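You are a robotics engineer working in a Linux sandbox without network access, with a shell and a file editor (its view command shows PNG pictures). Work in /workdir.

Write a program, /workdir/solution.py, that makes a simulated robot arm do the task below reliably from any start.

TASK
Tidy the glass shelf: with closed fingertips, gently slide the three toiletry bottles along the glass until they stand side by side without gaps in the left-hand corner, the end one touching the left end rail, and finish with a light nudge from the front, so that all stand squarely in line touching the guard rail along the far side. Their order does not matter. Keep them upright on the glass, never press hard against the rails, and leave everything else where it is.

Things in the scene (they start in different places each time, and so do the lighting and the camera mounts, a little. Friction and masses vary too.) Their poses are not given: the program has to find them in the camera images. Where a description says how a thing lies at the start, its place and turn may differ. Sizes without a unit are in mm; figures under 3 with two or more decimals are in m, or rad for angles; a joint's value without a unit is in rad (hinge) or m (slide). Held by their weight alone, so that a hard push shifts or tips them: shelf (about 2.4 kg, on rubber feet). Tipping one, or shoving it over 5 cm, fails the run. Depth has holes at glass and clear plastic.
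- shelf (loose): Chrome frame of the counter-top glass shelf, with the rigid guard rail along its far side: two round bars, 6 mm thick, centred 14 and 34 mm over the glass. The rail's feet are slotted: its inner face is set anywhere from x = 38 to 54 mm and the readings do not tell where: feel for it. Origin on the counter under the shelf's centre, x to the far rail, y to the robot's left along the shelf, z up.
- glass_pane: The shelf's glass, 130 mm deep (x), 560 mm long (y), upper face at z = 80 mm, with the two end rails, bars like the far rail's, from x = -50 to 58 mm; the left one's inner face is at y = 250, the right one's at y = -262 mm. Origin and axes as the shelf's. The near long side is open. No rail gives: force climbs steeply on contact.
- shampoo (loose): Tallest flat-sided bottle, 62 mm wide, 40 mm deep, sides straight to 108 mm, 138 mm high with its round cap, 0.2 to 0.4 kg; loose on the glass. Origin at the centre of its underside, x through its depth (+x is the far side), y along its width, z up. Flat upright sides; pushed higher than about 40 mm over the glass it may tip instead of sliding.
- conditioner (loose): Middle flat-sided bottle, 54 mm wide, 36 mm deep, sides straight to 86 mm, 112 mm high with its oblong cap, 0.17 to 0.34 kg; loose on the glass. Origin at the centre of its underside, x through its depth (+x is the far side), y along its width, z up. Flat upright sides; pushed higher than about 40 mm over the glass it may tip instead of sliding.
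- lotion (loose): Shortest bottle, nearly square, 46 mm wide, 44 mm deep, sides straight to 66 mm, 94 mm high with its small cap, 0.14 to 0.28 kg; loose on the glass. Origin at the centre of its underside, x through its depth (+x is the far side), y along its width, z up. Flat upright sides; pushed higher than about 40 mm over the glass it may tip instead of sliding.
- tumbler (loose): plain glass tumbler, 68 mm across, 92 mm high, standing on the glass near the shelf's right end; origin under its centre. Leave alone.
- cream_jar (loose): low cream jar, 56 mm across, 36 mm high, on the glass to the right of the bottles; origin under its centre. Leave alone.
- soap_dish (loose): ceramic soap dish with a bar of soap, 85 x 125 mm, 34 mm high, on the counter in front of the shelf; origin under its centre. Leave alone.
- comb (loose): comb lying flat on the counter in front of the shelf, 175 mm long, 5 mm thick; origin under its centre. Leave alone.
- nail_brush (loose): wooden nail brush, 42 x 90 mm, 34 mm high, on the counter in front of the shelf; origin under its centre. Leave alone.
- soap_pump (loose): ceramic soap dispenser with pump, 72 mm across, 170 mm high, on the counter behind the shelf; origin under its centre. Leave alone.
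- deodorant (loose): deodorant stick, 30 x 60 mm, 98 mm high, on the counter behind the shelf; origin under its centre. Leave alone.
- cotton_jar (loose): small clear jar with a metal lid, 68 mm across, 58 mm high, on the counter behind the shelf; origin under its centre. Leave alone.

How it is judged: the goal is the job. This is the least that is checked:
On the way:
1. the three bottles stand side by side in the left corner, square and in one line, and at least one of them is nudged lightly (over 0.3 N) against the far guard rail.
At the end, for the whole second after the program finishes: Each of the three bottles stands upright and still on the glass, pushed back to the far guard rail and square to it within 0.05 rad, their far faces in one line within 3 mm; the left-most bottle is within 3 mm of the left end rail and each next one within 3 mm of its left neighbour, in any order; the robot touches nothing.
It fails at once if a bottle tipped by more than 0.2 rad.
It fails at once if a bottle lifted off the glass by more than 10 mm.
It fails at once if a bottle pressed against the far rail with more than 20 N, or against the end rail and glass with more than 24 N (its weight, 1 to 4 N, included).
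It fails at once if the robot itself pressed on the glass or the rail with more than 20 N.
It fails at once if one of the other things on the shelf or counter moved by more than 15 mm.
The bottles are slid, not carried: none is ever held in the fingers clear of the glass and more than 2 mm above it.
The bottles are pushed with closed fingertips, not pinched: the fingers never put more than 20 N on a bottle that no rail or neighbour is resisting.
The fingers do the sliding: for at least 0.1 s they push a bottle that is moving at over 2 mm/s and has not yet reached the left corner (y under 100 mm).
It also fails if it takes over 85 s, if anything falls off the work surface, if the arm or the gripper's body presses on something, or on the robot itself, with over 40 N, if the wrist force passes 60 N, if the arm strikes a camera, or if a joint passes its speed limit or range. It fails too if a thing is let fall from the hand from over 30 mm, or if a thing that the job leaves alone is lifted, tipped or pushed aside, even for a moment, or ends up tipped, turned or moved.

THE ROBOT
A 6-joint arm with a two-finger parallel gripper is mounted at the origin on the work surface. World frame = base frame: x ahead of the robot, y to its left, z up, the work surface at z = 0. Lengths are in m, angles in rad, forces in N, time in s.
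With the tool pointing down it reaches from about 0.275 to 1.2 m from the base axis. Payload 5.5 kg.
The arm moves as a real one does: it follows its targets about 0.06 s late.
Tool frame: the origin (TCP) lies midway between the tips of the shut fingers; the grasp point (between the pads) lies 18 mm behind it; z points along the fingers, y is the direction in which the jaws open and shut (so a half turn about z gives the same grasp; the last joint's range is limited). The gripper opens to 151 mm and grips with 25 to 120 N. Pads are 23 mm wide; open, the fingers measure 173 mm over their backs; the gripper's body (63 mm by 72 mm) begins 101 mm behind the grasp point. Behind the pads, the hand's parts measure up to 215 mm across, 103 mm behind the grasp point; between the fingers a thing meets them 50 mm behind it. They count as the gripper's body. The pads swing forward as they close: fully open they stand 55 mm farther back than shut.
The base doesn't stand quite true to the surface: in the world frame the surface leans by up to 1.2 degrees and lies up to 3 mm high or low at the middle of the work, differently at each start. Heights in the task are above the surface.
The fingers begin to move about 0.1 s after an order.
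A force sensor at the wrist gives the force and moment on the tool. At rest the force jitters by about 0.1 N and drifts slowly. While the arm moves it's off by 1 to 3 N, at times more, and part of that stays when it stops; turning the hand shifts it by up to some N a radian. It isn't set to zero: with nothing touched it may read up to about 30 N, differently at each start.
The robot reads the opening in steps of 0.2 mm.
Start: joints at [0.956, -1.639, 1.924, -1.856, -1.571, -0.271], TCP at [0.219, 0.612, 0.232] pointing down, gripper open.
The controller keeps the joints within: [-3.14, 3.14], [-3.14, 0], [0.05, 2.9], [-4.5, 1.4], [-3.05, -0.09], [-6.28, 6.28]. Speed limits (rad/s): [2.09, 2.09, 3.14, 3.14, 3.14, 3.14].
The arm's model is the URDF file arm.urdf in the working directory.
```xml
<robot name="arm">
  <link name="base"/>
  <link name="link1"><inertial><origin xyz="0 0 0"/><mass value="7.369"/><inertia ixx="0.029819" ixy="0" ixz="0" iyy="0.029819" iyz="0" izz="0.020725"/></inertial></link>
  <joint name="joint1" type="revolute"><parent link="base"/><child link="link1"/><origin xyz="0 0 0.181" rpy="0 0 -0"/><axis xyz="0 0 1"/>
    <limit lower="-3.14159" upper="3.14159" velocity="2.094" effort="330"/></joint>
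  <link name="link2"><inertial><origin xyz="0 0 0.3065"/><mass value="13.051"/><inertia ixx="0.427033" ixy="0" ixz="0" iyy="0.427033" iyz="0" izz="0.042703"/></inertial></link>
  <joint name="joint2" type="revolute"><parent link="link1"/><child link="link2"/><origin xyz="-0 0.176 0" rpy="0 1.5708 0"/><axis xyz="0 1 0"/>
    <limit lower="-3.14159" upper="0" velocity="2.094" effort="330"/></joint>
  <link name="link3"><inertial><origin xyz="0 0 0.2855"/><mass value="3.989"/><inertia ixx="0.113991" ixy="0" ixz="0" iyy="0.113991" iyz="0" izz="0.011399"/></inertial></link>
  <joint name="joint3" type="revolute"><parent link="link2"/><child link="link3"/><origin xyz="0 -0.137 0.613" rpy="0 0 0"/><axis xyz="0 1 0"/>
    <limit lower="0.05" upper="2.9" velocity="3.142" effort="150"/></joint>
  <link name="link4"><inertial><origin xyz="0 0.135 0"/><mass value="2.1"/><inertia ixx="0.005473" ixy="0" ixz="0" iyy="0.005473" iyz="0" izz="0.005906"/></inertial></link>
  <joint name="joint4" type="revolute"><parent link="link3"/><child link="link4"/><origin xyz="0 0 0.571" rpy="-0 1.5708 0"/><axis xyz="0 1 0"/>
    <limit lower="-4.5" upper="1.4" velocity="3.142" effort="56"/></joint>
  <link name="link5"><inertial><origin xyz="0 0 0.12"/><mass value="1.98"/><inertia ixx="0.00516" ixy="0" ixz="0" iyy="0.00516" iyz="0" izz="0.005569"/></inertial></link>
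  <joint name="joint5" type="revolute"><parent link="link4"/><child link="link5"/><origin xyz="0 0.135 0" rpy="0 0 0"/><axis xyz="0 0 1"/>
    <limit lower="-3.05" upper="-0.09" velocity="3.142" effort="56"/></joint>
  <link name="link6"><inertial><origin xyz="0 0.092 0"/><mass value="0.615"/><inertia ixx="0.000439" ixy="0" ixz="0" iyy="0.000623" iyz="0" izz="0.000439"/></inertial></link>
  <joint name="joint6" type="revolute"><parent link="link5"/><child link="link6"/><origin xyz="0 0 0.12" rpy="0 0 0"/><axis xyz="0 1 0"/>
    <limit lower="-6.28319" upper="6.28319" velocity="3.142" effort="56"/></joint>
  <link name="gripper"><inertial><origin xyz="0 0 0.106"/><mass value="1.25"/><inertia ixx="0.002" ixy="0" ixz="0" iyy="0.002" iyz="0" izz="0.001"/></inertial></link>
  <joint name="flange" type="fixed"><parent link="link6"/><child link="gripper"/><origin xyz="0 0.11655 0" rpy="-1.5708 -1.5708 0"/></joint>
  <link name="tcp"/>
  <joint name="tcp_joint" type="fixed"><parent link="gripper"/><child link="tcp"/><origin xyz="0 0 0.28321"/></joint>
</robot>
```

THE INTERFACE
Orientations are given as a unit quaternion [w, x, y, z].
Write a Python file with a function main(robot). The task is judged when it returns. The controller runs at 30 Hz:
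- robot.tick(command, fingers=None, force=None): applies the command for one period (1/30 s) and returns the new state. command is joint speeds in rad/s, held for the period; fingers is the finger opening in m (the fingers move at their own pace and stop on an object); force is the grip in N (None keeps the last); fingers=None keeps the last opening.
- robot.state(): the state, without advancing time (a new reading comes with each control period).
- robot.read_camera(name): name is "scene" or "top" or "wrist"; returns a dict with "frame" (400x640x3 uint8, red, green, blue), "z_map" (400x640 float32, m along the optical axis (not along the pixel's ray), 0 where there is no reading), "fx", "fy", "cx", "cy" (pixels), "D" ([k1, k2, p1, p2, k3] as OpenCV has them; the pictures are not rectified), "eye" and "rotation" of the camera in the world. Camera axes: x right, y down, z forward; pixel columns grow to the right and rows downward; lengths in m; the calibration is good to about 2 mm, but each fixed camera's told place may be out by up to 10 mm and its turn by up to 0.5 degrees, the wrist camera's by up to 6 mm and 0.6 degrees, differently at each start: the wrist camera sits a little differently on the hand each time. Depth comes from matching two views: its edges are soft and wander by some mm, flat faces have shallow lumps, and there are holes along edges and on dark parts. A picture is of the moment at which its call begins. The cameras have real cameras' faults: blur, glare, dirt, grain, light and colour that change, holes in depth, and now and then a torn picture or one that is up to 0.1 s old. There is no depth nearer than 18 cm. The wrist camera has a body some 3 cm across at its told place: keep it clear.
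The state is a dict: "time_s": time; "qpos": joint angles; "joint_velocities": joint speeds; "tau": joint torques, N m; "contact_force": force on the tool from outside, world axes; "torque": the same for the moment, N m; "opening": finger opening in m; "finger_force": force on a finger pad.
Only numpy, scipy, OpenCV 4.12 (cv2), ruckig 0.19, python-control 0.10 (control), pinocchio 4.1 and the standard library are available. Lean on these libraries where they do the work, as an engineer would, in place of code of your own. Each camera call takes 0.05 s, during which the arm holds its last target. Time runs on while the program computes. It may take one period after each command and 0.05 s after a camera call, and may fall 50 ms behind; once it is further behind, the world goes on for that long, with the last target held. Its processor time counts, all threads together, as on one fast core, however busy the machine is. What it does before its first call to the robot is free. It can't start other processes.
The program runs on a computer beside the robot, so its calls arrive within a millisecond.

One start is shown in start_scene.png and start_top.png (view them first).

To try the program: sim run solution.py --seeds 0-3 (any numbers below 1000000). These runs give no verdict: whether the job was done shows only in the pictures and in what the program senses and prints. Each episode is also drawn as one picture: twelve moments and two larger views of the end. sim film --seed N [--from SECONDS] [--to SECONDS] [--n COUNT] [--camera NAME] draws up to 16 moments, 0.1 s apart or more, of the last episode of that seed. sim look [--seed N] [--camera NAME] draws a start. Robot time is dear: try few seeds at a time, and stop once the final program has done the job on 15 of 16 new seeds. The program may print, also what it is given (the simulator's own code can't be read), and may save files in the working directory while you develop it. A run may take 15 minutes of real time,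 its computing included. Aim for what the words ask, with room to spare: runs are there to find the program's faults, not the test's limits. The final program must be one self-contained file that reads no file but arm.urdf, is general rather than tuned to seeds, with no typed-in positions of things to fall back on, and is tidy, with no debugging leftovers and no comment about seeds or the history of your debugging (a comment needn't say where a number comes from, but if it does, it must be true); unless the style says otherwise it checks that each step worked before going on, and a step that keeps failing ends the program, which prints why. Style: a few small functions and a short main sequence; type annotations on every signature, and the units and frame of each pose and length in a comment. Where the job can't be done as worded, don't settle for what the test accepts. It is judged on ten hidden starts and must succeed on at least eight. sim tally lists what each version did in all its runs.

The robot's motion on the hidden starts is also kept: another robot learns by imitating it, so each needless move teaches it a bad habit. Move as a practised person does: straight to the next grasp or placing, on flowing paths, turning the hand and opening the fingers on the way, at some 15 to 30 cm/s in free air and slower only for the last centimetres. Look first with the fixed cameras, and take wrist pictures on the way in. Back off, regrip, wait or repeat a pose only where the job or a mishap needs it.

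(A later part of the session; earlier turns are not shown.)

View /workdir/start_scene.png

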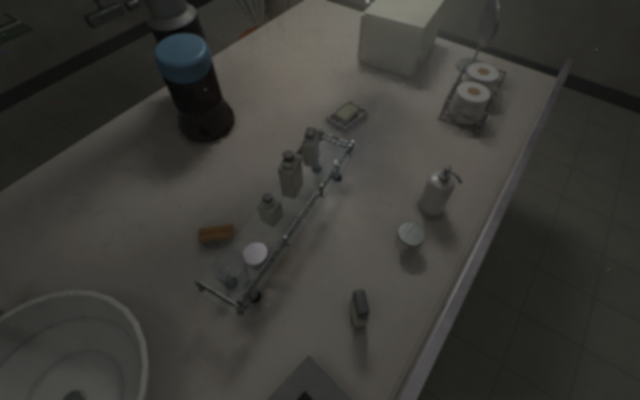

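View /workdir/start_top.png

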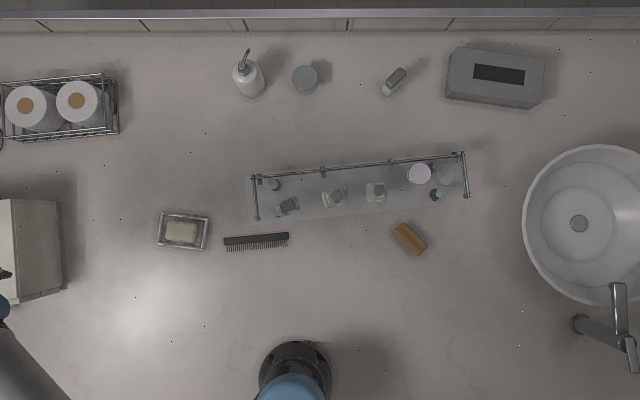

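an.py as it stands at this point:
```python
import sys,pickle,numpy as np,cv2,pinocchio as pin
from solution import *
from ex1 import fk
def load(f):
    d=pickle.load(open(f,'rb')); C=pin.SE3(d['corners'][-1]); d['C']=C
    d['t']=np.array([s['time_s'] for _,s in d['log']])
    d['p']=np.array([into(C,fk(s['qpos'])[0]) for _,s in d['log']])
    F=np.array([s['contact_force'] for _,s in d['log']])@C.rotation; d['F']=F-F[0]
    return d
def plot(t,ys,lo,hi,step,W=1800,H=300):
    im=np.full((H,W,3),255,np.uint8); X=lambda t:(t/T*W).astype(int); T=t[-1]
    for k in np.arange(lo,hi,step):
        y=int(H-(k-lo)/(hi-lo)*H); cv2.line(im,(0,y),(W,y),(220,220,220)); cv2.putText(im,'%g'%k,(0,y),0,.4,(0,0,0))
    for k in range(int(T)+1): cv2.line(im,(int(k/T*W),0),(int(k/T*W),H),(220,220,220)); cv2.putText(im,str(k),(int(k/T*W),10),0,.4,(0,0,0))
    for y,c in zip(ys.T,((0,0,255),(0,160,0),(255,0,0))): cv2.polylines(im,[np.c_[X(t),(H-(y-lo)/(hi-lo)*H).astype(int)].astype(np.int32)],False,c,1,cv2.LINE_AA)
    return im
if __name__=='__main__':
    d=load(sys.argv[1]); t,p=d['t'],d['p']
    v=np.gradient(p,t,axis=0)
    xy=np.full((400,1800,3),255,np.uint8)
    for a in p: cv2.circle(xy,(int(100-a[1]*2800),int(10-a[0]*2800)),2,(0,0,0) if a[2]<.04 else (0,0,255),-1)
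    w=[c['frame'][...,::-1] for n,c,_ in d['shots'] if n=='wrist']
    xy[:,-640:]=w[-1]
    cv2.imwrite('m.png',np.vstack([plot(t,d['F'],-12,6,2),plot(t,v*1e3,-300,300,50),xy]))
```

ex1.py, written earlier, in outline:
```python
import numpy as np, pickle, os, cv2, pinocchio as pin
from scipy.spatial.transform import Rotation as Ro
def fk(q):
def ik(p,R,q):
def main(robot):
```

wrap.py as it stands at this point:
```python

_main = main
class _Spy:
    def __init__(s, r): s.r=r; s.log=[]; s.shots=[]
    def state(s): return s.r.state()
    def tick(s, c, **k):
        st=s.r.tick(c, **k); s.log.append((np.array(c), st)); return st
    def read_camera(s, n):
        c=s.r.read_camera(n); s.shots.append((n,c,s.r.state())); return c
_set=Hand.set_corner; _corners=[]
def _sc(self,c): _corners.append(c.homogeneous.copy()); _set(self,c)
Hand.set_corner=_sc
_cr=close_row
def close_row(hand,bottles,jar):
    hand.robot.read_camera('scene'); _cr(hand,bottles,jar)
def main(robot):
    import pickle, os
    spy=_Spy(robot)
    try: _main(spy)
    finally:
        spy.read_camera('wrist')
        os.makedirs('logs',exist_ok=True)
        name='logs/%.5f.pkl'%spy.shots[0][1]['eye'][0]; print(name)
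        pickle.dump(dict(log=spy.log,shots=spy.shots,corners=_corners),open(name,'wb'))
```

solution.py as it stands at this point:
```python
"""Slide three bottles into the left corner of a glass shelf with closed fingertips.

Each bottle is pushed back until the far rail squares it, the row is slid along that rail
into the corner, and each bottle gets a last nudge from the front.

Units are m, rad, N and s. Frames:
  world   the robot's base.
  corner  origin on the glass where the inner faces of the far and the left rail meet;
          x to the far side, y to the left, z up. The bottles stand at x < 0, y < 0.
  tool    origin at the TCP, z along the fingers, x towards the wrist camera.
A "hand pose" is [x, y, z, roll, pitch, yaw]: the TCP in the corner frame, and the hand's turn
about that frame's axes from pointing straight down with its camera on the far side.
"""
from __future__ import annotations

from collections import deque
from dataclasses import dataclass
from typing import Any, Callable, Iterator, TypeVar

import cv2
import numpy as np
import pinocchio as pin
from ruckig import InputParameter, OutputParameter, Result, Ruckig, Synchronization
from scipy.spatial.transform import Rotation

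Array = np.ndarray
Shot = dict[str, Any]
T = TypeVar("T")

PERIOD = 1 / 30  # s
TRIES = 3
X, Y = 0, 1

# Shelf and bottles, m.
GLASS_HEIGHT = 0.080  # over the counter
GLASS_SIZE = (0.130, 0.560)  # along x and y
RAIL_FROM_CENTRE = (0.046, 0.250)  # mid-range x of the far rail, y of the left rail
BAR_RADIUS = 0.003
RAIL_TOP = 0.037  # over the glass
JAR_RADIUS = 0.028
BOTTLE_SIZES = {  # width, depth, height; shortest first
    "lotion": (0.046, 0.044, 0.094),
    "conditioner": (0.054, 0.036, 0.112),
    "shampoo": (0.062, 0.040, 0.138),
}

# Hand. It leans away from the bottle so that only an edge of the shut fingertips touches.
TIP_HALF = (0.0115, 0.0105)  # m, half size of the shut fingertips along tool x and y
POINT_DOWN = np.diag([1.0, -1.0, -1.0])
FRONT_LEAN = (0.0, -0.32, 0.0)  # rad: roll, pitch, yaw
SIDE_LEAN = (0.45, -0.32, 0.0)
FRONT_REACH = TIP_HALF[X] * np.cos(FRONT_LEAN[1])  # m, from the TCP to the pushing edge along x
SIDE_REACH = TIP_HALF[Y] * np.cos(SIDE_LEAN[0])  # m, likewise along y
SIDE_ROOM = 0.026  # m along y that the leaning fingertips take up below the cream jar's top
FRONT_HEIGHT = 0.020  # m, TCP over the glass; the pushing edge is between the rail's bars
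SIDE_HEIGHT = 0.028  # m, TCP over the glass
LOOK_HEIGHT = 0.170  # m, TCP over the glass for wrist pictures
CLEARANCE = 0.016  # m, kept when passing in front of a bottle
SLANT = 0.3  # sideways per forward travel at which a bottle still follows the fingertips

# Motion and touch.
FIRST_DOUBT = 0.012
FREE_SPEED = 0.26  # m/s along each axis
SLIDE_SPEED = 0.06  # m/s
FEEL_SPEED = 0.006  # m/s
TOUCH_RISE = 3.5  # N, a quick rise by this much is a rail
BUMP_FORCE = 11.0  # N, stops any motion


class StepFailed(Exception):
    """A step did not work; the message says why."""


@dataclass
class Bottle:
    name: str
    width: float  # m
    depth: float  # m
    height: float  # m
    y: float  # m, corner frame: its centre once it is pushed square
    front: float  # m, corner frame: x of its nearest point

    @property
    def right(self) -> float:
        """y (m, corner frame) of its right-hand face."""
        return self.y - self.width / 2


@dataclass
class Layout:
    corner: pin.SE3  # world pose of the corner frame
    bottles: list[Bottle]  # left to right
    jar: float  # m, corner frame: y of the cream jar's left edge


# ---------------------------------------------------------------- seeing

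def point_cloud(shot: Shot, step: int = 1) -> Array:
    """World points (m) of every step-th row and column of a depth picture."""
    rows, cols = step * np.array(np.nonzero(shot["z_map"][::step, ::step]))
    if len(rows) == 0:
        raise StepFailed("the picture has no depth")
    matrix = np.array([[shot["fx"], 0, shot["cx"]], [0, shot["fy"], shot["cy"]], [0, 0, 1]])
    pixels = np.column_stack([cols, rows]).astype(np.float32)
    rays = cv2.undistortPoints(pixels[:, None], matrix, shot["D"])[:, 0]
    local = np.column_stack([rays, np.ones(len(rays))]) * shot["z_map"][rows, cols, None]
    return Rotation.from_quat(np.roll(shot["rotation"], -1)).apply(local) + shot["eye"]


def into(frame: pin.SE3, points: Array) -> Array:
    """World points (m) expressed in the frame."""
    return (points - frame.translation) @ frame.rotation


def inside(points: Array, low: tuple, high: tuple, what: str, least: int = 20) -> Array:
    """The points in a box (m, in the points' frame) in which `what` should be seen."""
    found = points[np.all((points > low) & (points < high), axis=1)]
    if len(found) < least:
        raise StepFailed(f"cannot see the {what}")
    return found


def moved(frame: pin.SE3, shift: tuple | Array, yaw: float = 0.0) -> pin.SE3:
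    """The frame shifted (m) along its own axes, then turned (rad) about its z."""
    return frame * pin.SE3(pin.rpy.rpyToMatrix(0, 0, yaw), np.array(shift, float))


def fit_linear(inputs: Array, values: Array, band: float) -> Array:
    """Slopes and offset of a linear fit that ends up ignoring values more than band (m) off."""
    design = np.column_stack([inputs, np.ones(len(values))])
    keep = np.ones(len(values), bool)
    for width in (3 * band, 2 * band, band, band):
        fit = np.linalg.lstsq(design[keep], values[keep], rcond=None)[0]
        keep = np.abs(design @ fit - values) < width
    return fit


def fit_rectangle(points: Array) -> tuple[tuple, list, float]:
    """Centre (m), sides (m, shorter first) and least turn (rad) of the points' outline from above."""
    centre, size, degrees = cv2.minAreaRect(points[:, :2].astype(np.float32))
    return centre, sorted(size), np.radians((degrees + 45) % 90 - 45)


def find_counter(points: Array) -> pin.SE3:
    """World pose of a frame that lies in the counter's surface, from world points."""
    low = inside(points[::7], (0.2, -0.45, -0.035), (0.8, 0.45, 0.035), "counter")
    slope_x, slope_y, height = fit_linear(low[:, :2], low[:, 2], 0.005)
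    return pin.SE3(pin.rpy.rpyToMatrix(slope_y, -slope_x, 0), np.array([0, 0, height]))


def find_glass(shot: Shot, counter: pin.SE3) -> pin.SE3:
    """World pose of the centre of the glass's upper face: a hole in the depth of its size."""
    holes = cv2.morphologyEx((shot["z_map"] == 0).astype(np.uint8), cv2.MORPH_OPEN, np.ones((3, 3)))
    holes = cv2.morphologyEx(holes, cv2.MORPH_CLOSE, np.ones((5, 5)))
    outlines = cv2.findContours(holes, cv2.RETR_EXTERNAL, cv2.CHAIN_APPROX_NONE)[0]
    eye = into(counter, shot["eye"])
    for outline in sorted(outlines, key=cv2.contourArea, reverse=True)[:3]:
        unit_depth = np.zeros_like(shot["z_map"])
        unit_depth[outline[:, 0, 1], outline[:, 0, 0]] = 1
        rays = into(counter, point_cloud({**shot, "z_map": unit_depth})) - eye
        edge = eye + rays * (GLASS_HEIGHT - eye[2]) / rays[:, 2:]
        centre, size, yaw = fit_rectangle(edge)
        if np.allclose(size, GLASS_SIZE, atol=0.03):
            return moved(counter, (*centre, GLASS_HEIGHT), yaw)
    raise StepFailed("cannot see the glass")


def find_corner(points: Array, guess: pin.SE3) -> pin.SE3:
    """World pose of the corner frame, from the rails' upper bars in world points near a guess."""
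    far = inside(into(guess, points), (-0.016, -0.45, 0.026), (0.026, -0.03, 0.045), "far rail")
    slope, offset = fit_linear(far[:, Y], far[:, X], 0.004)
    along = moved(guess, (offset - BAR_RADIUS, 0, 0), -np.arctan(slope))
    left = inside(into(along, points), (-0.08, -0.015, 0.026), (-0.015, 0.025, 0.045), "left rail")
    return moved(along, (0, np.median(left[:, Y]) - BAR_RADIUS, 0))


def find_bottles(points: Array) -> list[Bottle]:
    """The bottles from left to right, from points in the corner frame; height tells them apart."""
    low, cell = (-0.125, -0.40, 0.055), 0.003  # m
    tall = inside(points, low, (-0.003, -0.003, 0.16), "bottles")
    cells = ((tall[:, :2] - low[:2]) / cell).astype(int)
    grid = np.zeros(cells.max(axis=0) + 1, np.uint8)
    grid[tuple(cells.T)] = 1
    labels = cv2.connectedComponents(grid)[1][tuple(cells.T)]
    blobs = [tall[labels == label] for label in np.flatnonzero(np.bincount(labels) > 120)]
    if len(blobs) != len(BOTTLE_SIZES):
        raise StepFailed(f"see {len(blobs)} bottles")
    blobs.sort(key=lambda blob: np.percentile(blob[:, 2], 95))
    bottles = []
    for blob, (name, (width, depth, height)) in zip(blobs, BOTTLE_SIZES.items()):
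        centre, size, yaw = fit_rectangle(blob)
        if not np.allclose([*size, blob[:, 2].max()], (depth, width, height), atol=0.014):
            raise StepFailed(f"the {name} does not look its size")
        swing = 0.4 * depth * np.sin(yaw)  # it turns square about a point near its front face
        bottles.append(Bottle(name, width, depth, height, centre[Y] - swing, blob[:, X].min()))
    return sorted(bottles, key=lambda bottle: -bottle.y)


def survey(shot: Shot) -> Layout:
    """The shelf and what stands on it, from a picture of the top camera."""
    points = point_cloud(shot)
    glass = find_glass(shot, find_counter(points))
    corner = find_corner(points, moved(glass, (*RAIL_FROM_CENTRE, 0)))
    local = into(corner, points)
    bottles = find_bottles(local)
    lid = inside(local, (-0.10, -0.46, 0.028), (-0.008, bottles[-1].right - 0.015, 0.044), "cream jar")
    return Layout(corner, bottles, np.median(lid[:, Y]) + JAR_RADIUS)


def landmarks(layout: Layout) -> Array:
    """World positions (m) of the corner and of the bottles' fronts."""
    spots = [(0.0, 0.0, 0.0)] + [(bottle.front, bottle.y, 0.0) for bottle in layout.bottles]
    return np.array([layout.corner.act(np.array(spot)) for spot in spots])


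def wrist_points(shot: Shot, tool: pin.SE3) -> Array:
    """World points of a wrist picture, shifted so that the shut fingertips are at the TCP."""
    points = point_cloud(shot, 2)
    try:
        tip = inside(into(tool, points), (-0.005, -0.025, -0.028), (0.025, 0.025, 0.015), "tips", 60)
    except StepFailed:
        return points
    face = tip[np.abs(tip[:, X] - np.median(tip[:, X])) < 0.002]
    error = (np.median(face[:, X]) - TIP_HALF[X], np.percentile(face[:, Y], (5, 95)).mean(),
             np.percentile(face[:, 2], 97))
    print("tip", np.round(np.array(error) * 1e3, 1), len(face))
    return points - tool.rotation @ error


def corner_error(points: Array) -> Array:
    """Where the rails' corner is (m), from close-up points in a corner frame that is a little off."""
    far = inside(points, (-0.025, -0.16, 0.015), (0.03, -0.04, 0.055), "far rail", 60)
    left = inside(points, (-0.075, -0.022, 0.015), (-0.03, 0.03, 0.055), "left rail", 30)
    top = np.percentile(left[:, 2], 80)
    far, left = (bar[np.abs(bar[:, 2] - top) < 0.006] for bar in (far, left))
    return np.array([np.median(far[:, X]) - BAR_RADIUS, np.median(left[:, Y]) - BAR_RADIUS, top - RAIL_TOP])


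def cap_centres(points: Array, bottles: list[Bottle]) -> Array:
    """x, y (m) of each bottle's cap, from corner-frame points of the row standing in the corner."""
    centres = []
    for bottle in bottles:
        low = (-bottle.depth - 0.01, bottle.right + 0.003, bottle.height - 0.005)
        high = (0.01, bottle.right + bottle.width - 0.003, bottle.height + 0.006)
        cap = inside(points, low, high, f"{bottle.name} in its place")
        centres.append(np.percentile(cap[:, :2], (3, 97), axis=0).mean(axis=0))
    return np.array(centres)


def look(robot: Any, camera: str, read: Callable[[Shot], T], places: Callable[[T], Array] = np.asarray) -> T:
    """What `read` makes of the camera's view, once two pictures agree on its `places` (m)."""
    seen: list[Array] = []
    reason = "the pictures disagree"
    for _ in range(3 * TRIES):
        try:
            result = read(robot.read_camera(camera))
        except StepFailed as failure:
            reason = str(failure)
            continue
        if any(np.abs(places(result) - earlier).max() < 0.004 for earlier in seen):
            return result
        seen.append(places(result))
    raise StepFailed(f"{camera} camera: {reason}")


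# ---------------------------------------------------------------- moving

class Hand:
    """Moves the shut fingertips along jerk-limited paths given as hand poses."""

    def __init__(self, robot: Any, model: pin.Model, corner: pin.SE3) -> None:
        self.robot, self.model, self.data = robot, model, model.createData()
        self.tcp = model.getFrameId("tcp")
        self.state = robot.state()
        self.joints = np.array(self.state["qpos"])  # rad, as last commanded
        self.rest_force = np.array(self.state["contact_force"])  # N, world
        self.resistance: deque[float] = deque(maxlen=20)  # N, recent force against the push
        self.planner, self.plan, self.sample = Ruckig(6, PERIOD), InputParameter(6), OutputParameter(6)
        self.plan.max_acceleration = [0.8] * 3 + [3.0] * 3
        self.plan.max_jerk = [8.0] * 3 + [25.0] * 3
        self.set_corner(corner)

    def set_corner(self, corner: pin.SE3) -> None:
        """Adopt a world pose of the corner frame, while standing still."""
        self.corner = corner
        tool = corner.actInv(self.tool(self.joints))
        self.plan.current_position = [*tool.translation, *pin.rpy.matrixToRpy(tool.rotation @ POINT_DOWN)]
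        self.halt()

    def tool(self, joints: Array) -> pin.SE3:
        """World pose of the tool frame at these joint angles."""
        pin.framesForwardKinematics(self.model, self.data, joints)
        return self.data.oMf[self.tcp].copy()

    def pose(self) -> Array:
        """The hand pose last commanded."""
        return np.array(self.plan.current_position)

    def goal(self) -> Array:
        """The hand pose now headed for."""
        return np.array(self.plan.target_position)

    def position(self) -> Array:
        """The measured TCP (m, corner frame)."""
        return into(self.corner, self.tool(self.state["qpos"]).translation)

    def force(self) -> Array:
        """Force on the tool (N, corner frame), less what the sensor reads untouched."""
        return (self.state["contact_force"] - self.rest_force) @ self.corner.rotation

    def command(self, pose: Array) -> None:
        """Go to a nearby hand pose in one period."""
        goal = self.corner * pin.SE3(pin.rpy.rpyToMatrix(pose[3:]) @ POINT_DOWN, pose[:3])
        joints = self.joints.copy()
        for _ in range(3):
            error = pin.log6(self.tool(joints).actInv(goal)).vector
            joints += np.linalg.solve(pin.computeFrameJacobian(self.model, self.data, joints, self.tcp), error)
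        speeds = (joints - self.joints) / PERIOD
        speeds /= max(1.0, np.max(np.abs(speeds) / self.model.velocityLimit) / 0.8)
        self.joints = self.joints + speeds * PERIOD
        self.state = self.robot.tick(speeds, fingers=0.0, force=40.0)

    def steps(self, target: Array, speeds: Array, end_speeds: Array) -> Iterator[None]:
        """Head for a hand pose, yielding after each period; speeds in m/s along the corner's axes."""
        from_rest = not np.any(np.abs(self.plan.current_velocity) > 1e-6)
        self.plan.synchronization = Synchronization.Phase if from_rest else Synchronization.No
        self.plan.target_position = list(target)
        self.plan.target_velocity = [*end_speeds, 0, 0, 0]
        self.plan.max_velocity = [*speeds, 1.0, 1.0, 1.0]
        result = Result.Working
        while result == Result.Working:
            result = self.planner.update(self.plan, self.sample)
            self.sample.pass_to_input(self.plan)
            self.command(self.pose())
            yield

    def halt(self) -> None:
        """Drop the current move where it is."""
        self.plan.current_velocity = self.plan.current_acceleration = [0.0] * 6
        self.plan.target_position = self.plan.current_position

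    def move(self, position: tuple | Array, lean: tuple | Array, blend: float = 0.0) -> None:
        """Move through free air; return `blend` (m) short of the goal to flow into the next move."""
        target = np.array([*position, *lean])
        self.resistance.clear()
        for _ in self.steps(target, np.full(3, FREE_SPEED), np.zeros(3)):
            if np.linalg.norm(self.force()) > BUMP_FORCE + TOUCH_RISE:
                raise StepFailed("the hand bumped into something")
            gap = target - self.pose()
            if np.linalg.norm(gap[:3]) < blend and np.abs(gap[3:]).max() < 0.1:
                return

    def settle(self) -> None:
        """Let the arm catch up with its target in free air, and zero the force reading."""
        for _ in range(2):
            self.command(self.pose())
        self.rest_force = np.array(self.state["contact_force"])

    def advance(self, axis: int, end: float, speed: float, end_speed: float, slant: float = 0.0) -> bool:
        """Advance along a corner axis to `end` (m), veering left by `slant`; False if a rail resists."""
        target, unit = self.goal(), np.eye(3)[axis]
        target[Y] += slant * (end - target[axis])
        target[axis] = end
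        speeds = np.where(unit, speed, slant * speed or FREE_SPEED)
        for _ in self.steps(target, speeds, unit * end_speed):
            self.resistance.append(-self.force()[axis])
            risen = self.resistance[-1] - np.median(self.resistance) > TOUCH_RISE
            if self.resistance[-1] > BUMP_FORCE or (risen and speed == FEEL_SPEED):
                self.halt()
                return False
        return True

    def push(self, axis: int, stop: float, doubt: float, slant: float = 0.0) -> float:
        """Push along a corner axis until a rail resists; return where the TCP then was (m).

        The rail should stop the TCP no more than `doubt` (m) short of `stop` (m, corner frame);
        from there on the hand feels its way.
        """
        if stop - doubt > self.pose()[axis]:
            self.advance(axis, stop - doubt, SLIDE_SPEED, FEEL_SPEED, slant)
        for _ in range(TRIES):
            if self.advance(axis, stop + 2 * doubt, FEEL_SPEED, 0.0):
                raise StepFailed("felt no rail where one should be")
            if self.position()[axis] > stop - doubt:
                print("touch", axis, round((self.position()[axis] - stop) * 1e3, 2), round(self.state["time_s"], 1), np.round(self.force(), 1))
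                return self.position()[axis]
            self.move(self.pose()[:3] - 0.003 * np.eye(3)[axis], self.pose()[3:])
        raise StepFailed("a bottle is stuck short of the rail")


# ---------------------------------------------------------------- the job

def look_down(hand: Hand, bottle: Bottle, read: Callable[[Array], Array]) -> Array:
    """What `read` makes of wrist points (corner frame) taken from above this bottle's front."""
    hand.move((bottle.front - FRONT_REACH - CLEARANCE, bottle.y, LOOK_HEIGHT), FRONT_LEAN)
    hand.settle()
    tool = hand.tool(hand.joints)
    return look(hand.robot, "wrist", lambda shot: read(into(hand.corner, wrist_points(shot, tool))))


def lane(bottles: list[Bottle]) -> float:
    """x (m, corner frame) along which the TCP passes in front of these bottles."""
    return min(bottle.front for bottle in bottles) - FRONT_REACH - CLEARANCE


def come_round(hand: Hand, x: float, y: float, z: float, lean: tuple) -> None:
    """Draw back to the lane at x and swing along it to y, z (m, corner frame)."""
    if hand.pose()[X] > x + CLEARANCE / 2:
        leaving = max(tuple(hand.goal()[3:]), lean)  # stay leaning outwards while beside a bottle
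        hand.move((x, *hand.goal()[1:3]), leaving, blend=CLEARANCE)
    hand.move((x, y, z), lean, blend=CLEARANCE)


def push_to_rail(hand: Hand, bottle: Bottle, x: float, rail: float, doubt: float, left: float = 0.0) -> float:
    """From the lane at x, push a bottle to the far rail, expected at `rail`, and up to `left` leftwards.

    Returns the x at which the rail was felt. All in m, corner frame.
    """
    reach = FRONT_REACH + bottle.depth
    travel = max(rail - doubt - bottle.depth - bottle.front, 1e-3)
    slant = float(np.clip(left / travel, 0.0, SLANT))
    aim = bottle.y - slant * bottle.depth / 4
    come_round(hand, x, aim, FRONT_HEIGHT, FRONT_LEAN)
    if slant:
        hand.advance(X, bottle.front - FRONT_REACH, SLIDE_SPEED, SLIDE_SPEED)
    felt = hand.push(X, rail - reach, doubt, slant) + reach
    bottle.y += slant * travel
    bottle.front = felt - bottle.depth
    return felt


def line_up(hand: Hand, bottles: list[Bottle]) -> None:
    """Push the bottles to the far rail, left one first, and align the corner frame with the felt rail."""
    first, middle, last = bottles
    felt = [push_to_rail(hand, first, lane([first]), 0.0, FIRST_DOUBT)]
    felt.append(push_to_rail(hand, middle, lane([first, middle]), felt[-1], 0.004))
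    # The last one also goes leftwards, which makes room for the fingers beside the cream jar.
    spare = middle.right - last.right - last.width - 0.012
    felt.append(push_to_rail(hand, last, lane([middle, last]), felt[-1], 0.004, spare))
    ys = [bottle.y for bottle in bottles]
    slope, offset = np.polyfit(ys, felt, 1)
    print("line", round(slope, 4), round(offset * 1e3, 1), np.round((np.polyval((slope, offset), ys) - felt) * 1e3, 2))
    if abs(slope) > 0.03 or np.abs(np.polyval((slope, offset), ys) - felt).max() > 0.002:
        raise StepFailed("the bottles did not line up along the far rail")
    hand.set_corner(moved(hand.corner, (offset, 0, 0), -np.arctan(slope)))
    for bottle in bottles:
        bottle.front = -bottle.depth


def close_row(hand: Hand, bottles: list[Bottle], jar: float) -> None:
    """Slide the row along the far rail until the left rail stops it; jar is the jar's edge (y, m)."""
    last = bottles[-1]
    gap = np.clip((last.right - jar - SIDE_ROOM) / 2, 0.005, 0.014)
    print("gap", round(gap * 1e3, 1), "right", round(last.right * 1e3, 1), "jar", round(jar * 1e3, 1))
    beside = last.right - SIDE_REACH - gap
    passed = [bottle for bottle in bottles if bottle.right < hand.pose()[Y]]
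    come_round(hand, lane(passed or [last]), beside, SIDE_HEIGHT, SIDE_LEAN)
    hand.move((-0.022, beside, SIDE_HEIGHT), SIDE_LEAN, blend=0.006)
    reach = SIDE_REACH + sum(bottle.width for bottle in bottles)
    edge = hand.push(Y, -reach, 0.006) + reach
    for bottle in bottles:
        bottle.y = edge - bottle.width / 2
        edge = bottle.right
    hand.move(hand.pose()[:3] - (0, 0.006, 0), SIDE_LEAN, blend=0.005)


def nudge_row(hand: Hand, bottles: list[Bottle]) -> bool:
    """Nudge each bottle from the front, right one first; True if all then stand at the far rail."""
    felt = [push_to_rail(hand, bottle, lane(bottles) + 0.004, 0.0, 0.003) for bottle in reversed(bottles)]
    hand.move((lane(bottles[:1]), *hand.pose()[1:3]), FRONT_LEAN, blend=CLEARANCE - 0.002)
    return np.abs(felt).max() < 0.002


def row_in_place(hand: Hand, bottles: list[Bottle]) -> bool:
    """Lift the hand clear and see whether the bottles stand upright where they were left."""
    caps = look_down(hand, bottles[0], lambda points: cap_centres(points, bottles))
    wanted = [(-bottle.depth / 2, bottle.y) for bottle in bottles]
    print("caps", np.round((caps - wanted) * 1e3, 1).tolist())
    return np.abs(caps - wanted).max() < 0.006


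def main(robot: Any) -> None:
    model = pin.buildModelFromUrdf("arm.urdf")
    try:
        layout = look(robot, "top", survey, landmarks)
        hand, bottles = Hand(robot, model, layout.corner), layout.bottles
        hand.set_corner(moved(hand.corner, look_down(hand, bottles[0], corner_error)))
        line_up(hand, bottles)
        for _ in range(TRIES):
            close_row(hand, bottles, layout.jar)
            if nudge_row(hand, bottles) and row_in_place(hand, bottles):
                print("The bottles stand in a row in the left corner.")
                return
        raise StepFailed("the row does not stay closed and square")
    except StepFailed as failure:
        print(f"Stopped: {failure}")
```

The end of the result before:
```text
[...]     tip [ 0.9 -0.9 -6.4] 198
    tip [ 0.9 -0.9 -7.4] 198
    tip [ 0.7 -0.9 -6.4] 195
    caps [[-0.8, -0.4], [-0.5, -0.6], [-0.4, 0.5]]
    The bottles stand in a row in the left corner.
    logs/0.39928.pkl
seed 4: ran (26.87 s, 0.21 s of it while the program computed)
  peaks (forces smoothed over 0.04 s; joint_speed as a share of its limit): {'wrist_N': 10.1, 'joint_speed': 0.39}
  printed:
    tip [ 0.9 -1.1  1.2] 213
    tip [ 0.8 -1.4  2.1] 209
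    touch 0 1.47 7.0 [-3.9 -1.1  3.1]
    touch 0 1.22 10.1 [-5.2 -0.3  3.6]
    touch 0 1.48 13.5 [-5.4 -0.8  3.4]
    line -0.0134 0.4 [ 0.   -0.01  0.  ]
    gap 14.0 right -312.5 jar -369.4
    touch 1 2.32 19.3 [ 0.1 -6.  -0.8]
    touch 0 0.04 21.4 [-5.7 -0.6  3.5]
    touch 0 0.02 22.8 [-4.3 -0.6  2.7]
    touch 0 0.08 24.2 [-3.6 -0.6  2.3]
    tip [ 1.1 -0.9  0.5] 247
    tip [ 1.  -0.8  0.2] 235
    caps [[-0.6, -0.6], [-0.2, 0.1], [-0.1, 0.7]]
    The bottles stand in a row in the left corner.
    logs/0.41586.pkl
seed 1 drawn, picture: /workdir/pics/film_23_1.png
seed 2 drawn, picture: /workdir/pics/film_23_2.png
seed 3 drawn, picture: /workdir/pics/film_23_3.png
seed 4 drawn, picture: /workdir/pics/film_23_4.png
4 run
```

```bash
cd /workdir; cat > sc.py <<'E'
from an import *
import glob
for f in sys.argv[1:]:
    d=load(f); C=d['C']
    sh=[(c,s) for n,c,s in d['shots'] if n=='scene']
    if not sh: continue
    c,s=sh[0]; P=point_cloud(c); Q=into(C,P)
    L=survey(d['shots'][0][1]); b=L.bottles[-1]
    lid=inside(Q,(-.1,-.46,.024),(-.012,b.right-.02,.05),'',5); z=np.median(lid[:,2]); lid=lid[abs(lid[:,2]-z)<.003]
    jar=np.percentile(lid[:,1],(2,98)).mean()+.028
    f_=inside(Q,(-.035,b.right-.02,.045),(-.008,b.right+.035,.062),'',3)
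    r=np.percentile(f_[:,1],30)
    i=d['t']>s['time_s']; p=d['p'][i]; ymin=p[p[:,0]>-.045][:,1].min()
    print(f,'gap seen %.1f'%((r-jar)*1e3),'gap before %.1f'%((b.right-L.jar)*1e3),'right(top jar ref) %.1f'%((r-jar+L.jar)*1e3),'right(scene) %.1f'%(r*1e3),'edge %.1f'%((ymin+SIDE_REACH)*1e3))
E
python3 sc.py logs/*; python3 an.py logs/0.41586.pkl
```

View /workdir/m.png

View /workdir/pics/film_23_4.png

```text
logs/0.39928.pkl gap seen 67.4 gap before 53.3 right(top jar ref) -301.7 right(scene) -301.4 edge -314.9
logs/0.40855.pkl gap seen 91.6 gap before 79.0 right(top jar ref) -282.6 right(scene) -278.1 edge -295.1
logs/0.41586.pkl gap seen 54.6 gap before 41.5 right(top jar ref) -316.1 right(scene) -316.0 edge -326.6
logs/0.42035.pkl gap seen 69.8 gap before 68.1 right(top jar ref) -303.2 right(scene) -293.5 edge -310.1
```

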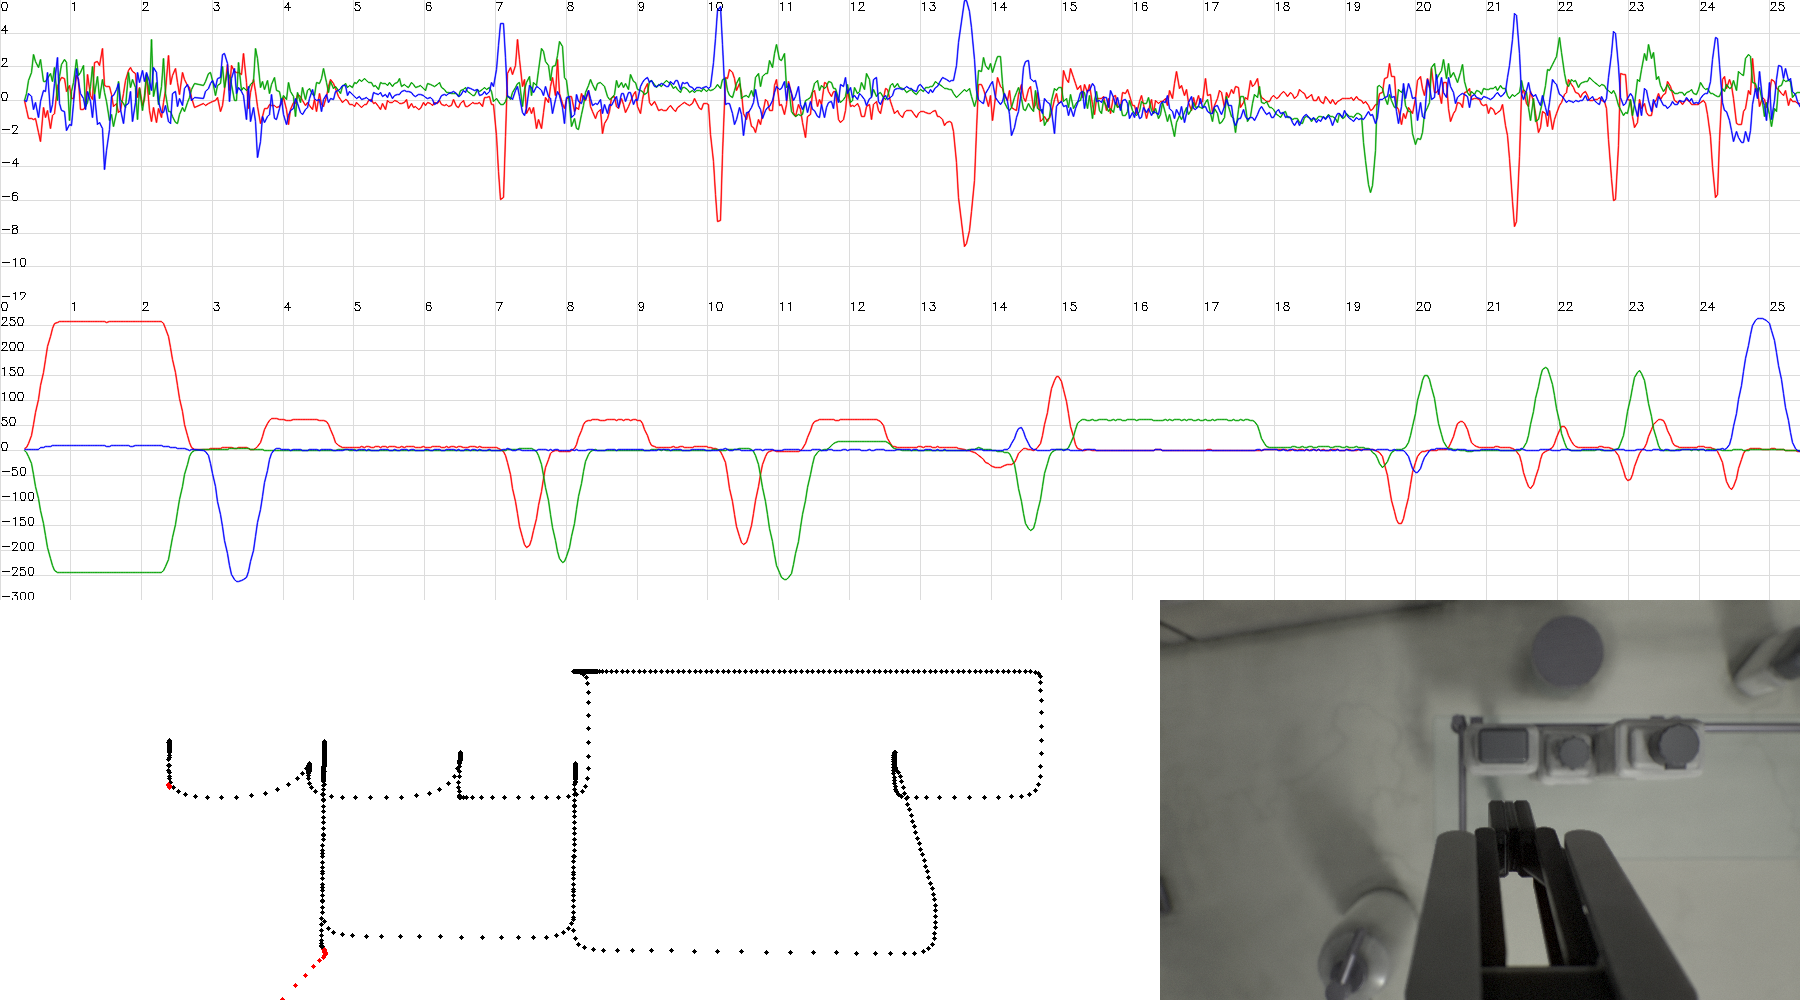

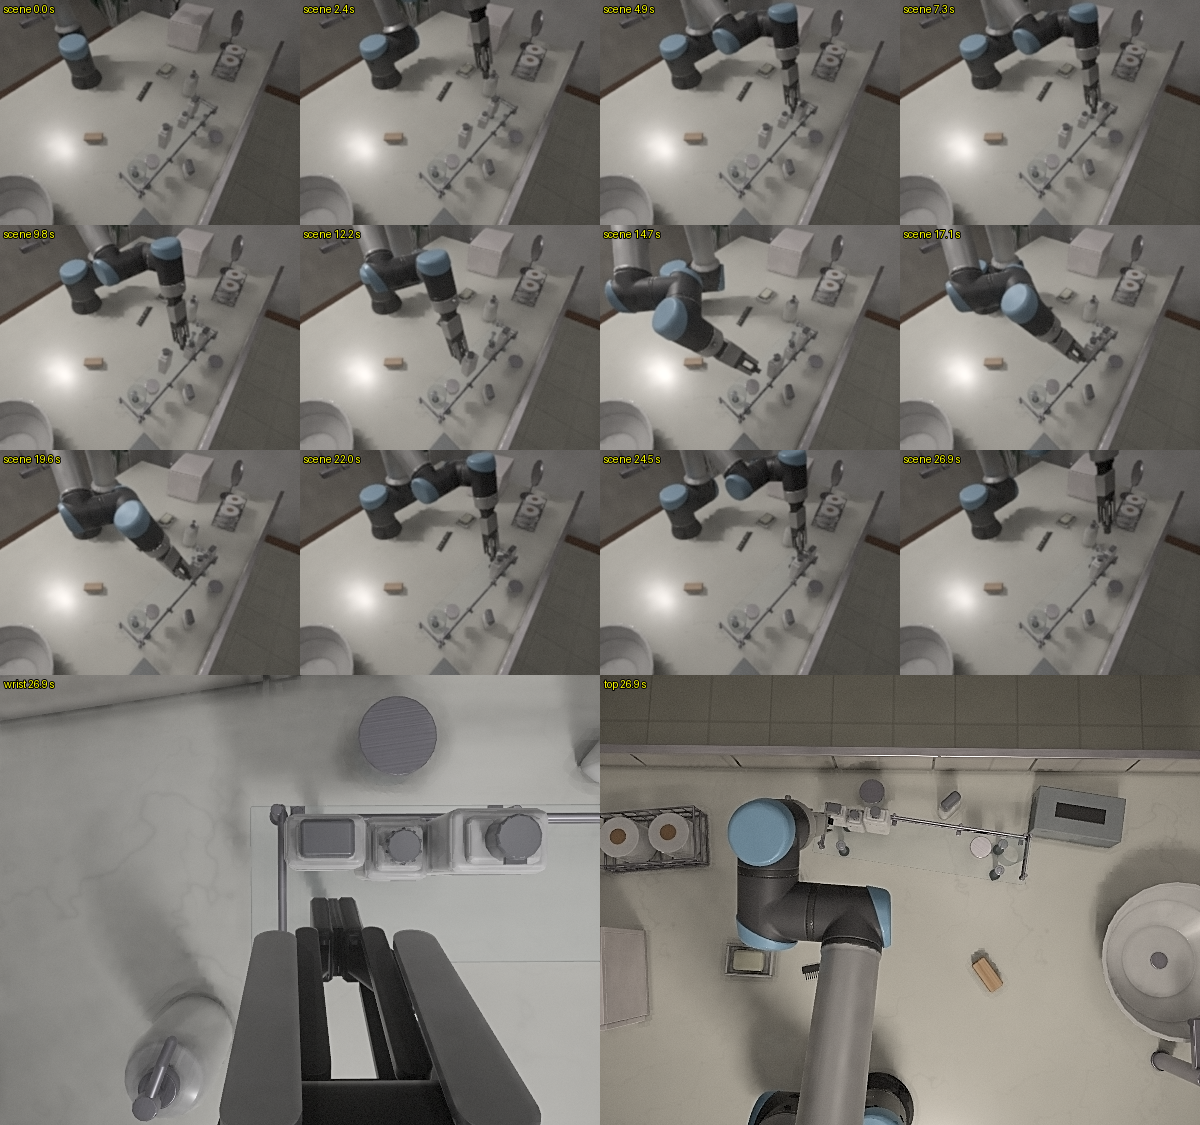

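```bash
cd /workdir; python3 - <<'E'
import re
s=open('solution.py').read()
def rep(a,b):
    global s
    assert s.count(a)==1,a
    s=s.replace(a,b)
s=re.sub(r'^ *print\("(tip|touch|line|gap|caps)".*\n','',s,flags=re.M)
rep("FIRST_DOUBT = 0.012\n","")
rep("TOUCH_RISE = 3.5  # N, a quick rise by this much is a rail\nBUMP_FORCE = 11.0  # N, stops any motion\n",
"""TOUCH_RISE = 3.0  # N, a quick rise by this much is a rail
PUSH_LIMIT = 10.0  # N, ends a push at any speed
BUMP_LIMIT = 14.0  # N, ends the program if felt in free air
SEEN_DOUBT = 0.007  # m, how much nearer a rail may be than it was seen
FELT_DOUBT = 0.004  # m, likewise than it was felt
OVERRUN = 0.018  # m, how far past its expected place a rail is felt for
""")
rep("BUMP_FORCE + TOUCH_RISE","BUMP_LIMIT"); rep("> BUMP_FORCE or","> PUSH_LIMIT or")
rep("stop + 2 * doubt","stop + OVERRUN")
rep("0.0, FIRST_DOUBT)","0.0, SEEN_DOUBT)"); rep("felt[-1], 0.004))","felt[-1], FELT_DOUBT))"); rep("felt[-1], 0.004, spare","felt[-1], FELT_DOUBT, spare")
rep("-reach, 0.006)","-reach, SEEN_DOUBT)")
rep("""    if hand.pose()[X] > x + CLEARANCE / 2:
        leaving = max(tuple(hand.goal()[3:]), lean)  # stay leaning outwards while beside a bottle
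        hand.move((x, *hand.goal()[1:3]), leaving, blend=CLEARANCE)
""","""    if hand.goal()[X] > x + CLEARANCE / 2:
        hand.move((x, *hand.goal()[1:3]), lean, blend=CLEARANCE)
""")
rep("""    hand.move(hand.pose()[:3] - (0, 0.006, 0), SIDE_LEAN, blend=0.005)
""","""    clear = hand.pose()[Y] - 0.006
    hand.move((along, clear, SIDE_HEIGHT), SIDE_LEAN, blend=0.005)
    hand.move((lane(bottles), clear, SIDE_HEIGHT), SIDE_LEAN, blend=CLEARANCE)
""")
rep("    beside = last.right - SIDE_REACH - gap\n","    along, beside = -TIP_HALF[X] - 0.010, last.right - SIDE_REACH - gap\n")
rep("hand.move((-0.022, beside","hand.move((along, beside")
rep("lane(bottles) + 0.004, 0.0, 0.003)","lane(bottles), 0.0, FELT_DOUBT)")
rep("(caps - wanted).max() < 0.006","(caps - wanted).max() < 0.003")
rep("np.percentile(face[:, 2], 97))","np.percentile(face[:, 2], 90) + 0.003)")
rep('''"""World points of a wrist picture, shifted so that the shut fingertips are at the TCP."""''',
'''"""World points (m) of a wrist picture taken with the tool at this world pose.

    If the shut fingertips show, the points are shifted to put them at the TCP, which takes
    out most of the error in the camera's told place.
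    """''')
rep("if np.linalg.norm(gap[:3]) < blend and np.abs(gap[3:]).max() < 0.1","if np.linalg.norm(gap[:3]) < blend and np.abs(gap[3:]).max() < 0.15")
open('solution.py','w').write(s)
w=open('wrap.py').read()
w=w.replace("""_cr=close_row
def close_row(hand,bottles,jar):
    hand.robot.read_camera('scene'); _cr(hand,bottles,jar)
""","""_push=Hand.push
def _p(self,axis,stop,doubt,slant=0.):
    r=_push(self,axis,stop,doubt,slant); _out.append('%s%+.1f'%('xy'[axis],(r-stop)*1e3)); return r
Hand.push=_p; _out=[]
_cc=cap_centres
def cap_centres(p,b):
    c=_cc(p,b); _out.append(str(np.round((c-[(-x.depth/2,x.y) for x in b])*1e3,1).tolist())); return c
""").replace("print(name)","print(name,len(spy.shots),*_out[:8])")
open('wrap.py','w').write(w)
E
cat > mock.py <<'E'
from solution import *
import solution as S, itertools, glob, pickle
from ex1 import fk
for f in sorted(glob.glob('logs/*')):
    d=pickle.load(open(f,'rb')); o=[]
    for n,c,st in d['shots']:
        if n=='wrist':
            p,R=fk(st['qpos']); T=pin.SE3(R,p); o.append(((point_cloud(c,2)[0]-wrist_points(c,T)[0])@R)[2])
    print(np.round(np.array(o)*1e3,1))
M=pin.buildModelFromUrdf('arm.urdf'); D=M.createData()
class Rb:
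    def __init__(s): s.q=np.array([0.956,-1.639,1.924,-1.856,-1.571,-0.271]); s.Q=[];s.V=[]; s.F=np.zeros(3); s.h=None; s.wall=None
    def state(s): return dict(qpos=s.q.copy(),contact_force=s.F)
    def tick(s,v,**k):
        s.q=s.q+v/30; s.Q.append(s.q); s.V.append(v); s.F=np.zeros(3)
        if s.wall:
            a,w=s.wall; s.F=-s.h.corner.rotation[:,a]*max(0,into(s.h.corner,fk(s.q)[0])[a]-w)*1e4
        return s.state()
_p=Hand.push
def p(h,a,stop,*k):
    h.robot.wall=(a,stop); r=_p(h,a,stop,*k); h.robot.wall=None; return r
Hand.push=p
for x,y,yaw in itertools.product((.43,.45,.70),(-.2,-.1,0,.1),(-.18,.18)):
    C=moved(moved(pin.SE3.Identity(),(x,y,.08),yaw),(.05,.25,0))
    B=[Bottle(n,*BOTTLE_SIZES[n],yy,-.1) for n,yy in zip(BOTTLE_SIZES,(-.07,-.18,-.3))]
    r=Rb(); h=Hand(r,M,C); r.h=h
    h.move((lane(B[:1]),B[0].y,.17),FRONT_LEAN); line_up(h,B); close_row(h,B,-.37); nudge_row(h,B)
    Q=np.array(r.Q);V=abs(np.array(r.V))/M.velocityLimit
    rad=[]
    for q in Q: pin.forwardKinematics(M,D,q); rad.append(np.hypot(*D.oMi[6].translation[:2]))
    print(x,y,yaw,'v %.2f j%d t%.1f'%(V.max(),V.max(0).argmax()+1,V.max(1).argmax()/30),'rad %.3f'%min(rad),np.round(Q.min(0),2),np.round(Q.max(0),2),len(Q)//30)
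E
python3 mock.py
```

```text
[-6.4 -6.2 -5.6 -5.3 -5.6 -5.  -5.6]
[-3.4 -3.8 -2.7 -2.8 -2.1]
[-0.3  0.5  1.1  0.7  1.6]
[-4.6 -4.8 -3.6 -4.2 -3.6]
[-5.1 -4.6 -4.7]
0.43 -0.2 -0.18 v 0.49 j1 t6.7 rad 0.256 [-1.38 -2.5   1.92 -2.35 -1.57 -1.36] [ 0.96 -1.64  2.67 -1.74 -1.06 -0.16] 23
0.43 -0.2 0.18 v 0.74 j1 t2.2 rad 0.202 [-1.36 -2.78  1.92 -2.14 -1.57 -1.57] [ 0.96 -1.58  2.66 -1.29 -1.16 -0.25] 23
0.43 -0.1 -0.18 v 0.71 j1 t18.4 rad 0.238 [-1.34 -2.59  1.92 -2.41 -1.6  -1.31] [ 0.96 -1.64  2.68 -1.71 -1.04  0.09] 23
0.43 -0.1 0.18 v 0.71 j1 t2.1 rad 0.203 [-1.27 -2.81  1.92 -2.13 -1.57 -1.5 ] [ 0.96 -1.64  2.68 -1.43 -1.11 -0.21] 23
0.43 0 -0.18 v 0.80 j1 t18.1 rad 0.223 [-1.26 -2.68  1.92 -2.45 -1.69 -1.22] [ 0.96 -1.64  2.69 -1.64 -1.03  0.37] 22
0.43 0 0.18 v 0.68 j1 t6.3 rad 0.220 [-1.09 -2.7   1.92 -2.32 -1.57 -1.4 ] [ 0.96 -1.64  2.69 -1.65 -1.07 -0.08] 23
0.43 0.1 -0.18 v 0.80 j1 t17.8 rad 0.239 [-1.12 -2.57  1.92 -2.46 -1.75 -1.07] [ 0.96 -1.64  2.69 -1.59 -1.03  0.59] 22
0.43 0.1 0.18 v 0.78 j1 t17.9 rad 0.238 [-0.93 -2.59  1.92 -2.44 -1.64 -1.25] [ 0.96 -1.64  2.68 -1.7  -1.03  0.21] 22
0.45 -0.2 -0.18 v 0.48 j1 t18.7 rad 0.276 [-1.34 -2.44  1.92 -2.39 -1.57 -1.32] [ 0.96 -1.64  2.66 -1.78 -1.05 -0.17] 23
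0.45 -0.2 0.18 v 0.64 j1 t2.1 rad 0.221 [-1.3  -2.67  1.92 -2.18 -1.57 -1.54] [ 0.96 -1.56  2.66 -1.41 -1.14 -0.25] 23
Traceback (most recent call last):
  File "/workdir/mock.py", line 27, in <module>
    h.move((lane(B[:1]),B[0].y,.17),FRONT_LEAN); line_up(h,B); close_row(h,B,-.37); nudge_row(h,B)
                                                                                    ~~~~~~~~~^^^^^
  File "/workdir/solution.py", line 474, in nudge_row
    hand.move((lane(bottles[:1]), *hand.pose()[1:3]), FRONT_LEAN, blend=CLEARANCE - 0.002)
    ~~~~~~~~~^^^^^^^^^^^^^^^^^^^^^^^^^^^^^^^^^^^^^^^^^^^^^^^^^^^^^^^^^^^^^^^^^^^^^^^^^^^^^
  File "/workdir/solution.py", line 352, in move
    for _ in self.steps(target, np.full(3, FREE_SPEED), np.zeros(3)):
             ~~~~~~~~~~^^^^^^^^^^^^^^^^^^^^^^^^^^^^^^^^^^^^^^^^^^^^^
  File "/workdir/solution.py", line 338, in steps
    result = self.planner.update(self.plan, self.sample)
ruckig.RuckigError: 
[ruckig] error in step 1, dof: 0 input: 
inp.synchronization = Synchronization.Phase
inp.current_position = [-0.05447947782179792, -0.02266107693313941, 0.02, 4.193774033828487e-17, -0.3199999999999999, -4.491854290908579e-19]
inp.current_velocity = [0, 0, 0, 0, 0, 0]
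inp.current_acceleration = [0, 0, 0, 0, 0, 0]
inp.target_position = [-0.07047947782179798, -0.02266107693313941, 0.02, 0, -0.32, 0]
inp.target_velocity = [0, 0, 0, 0, 0, 0]
inp.target_acceleration = [0, 0, 0, 0, 0, 0]
inp.max_velocity = [0.26, 0.26, 0.26, 1, 1, 1]
inp.max_acceleration = [0.8, 0.8, 0.8, 3, 3, 3]
inp.max_jerk = [8, 8, 8, 25, 25, 25]
inp.max_position = [inf, inf, inf, inf, inf, inf]
inp.min_position = [-inf, -inf, -inf, -inf, -inf, -inf]
```

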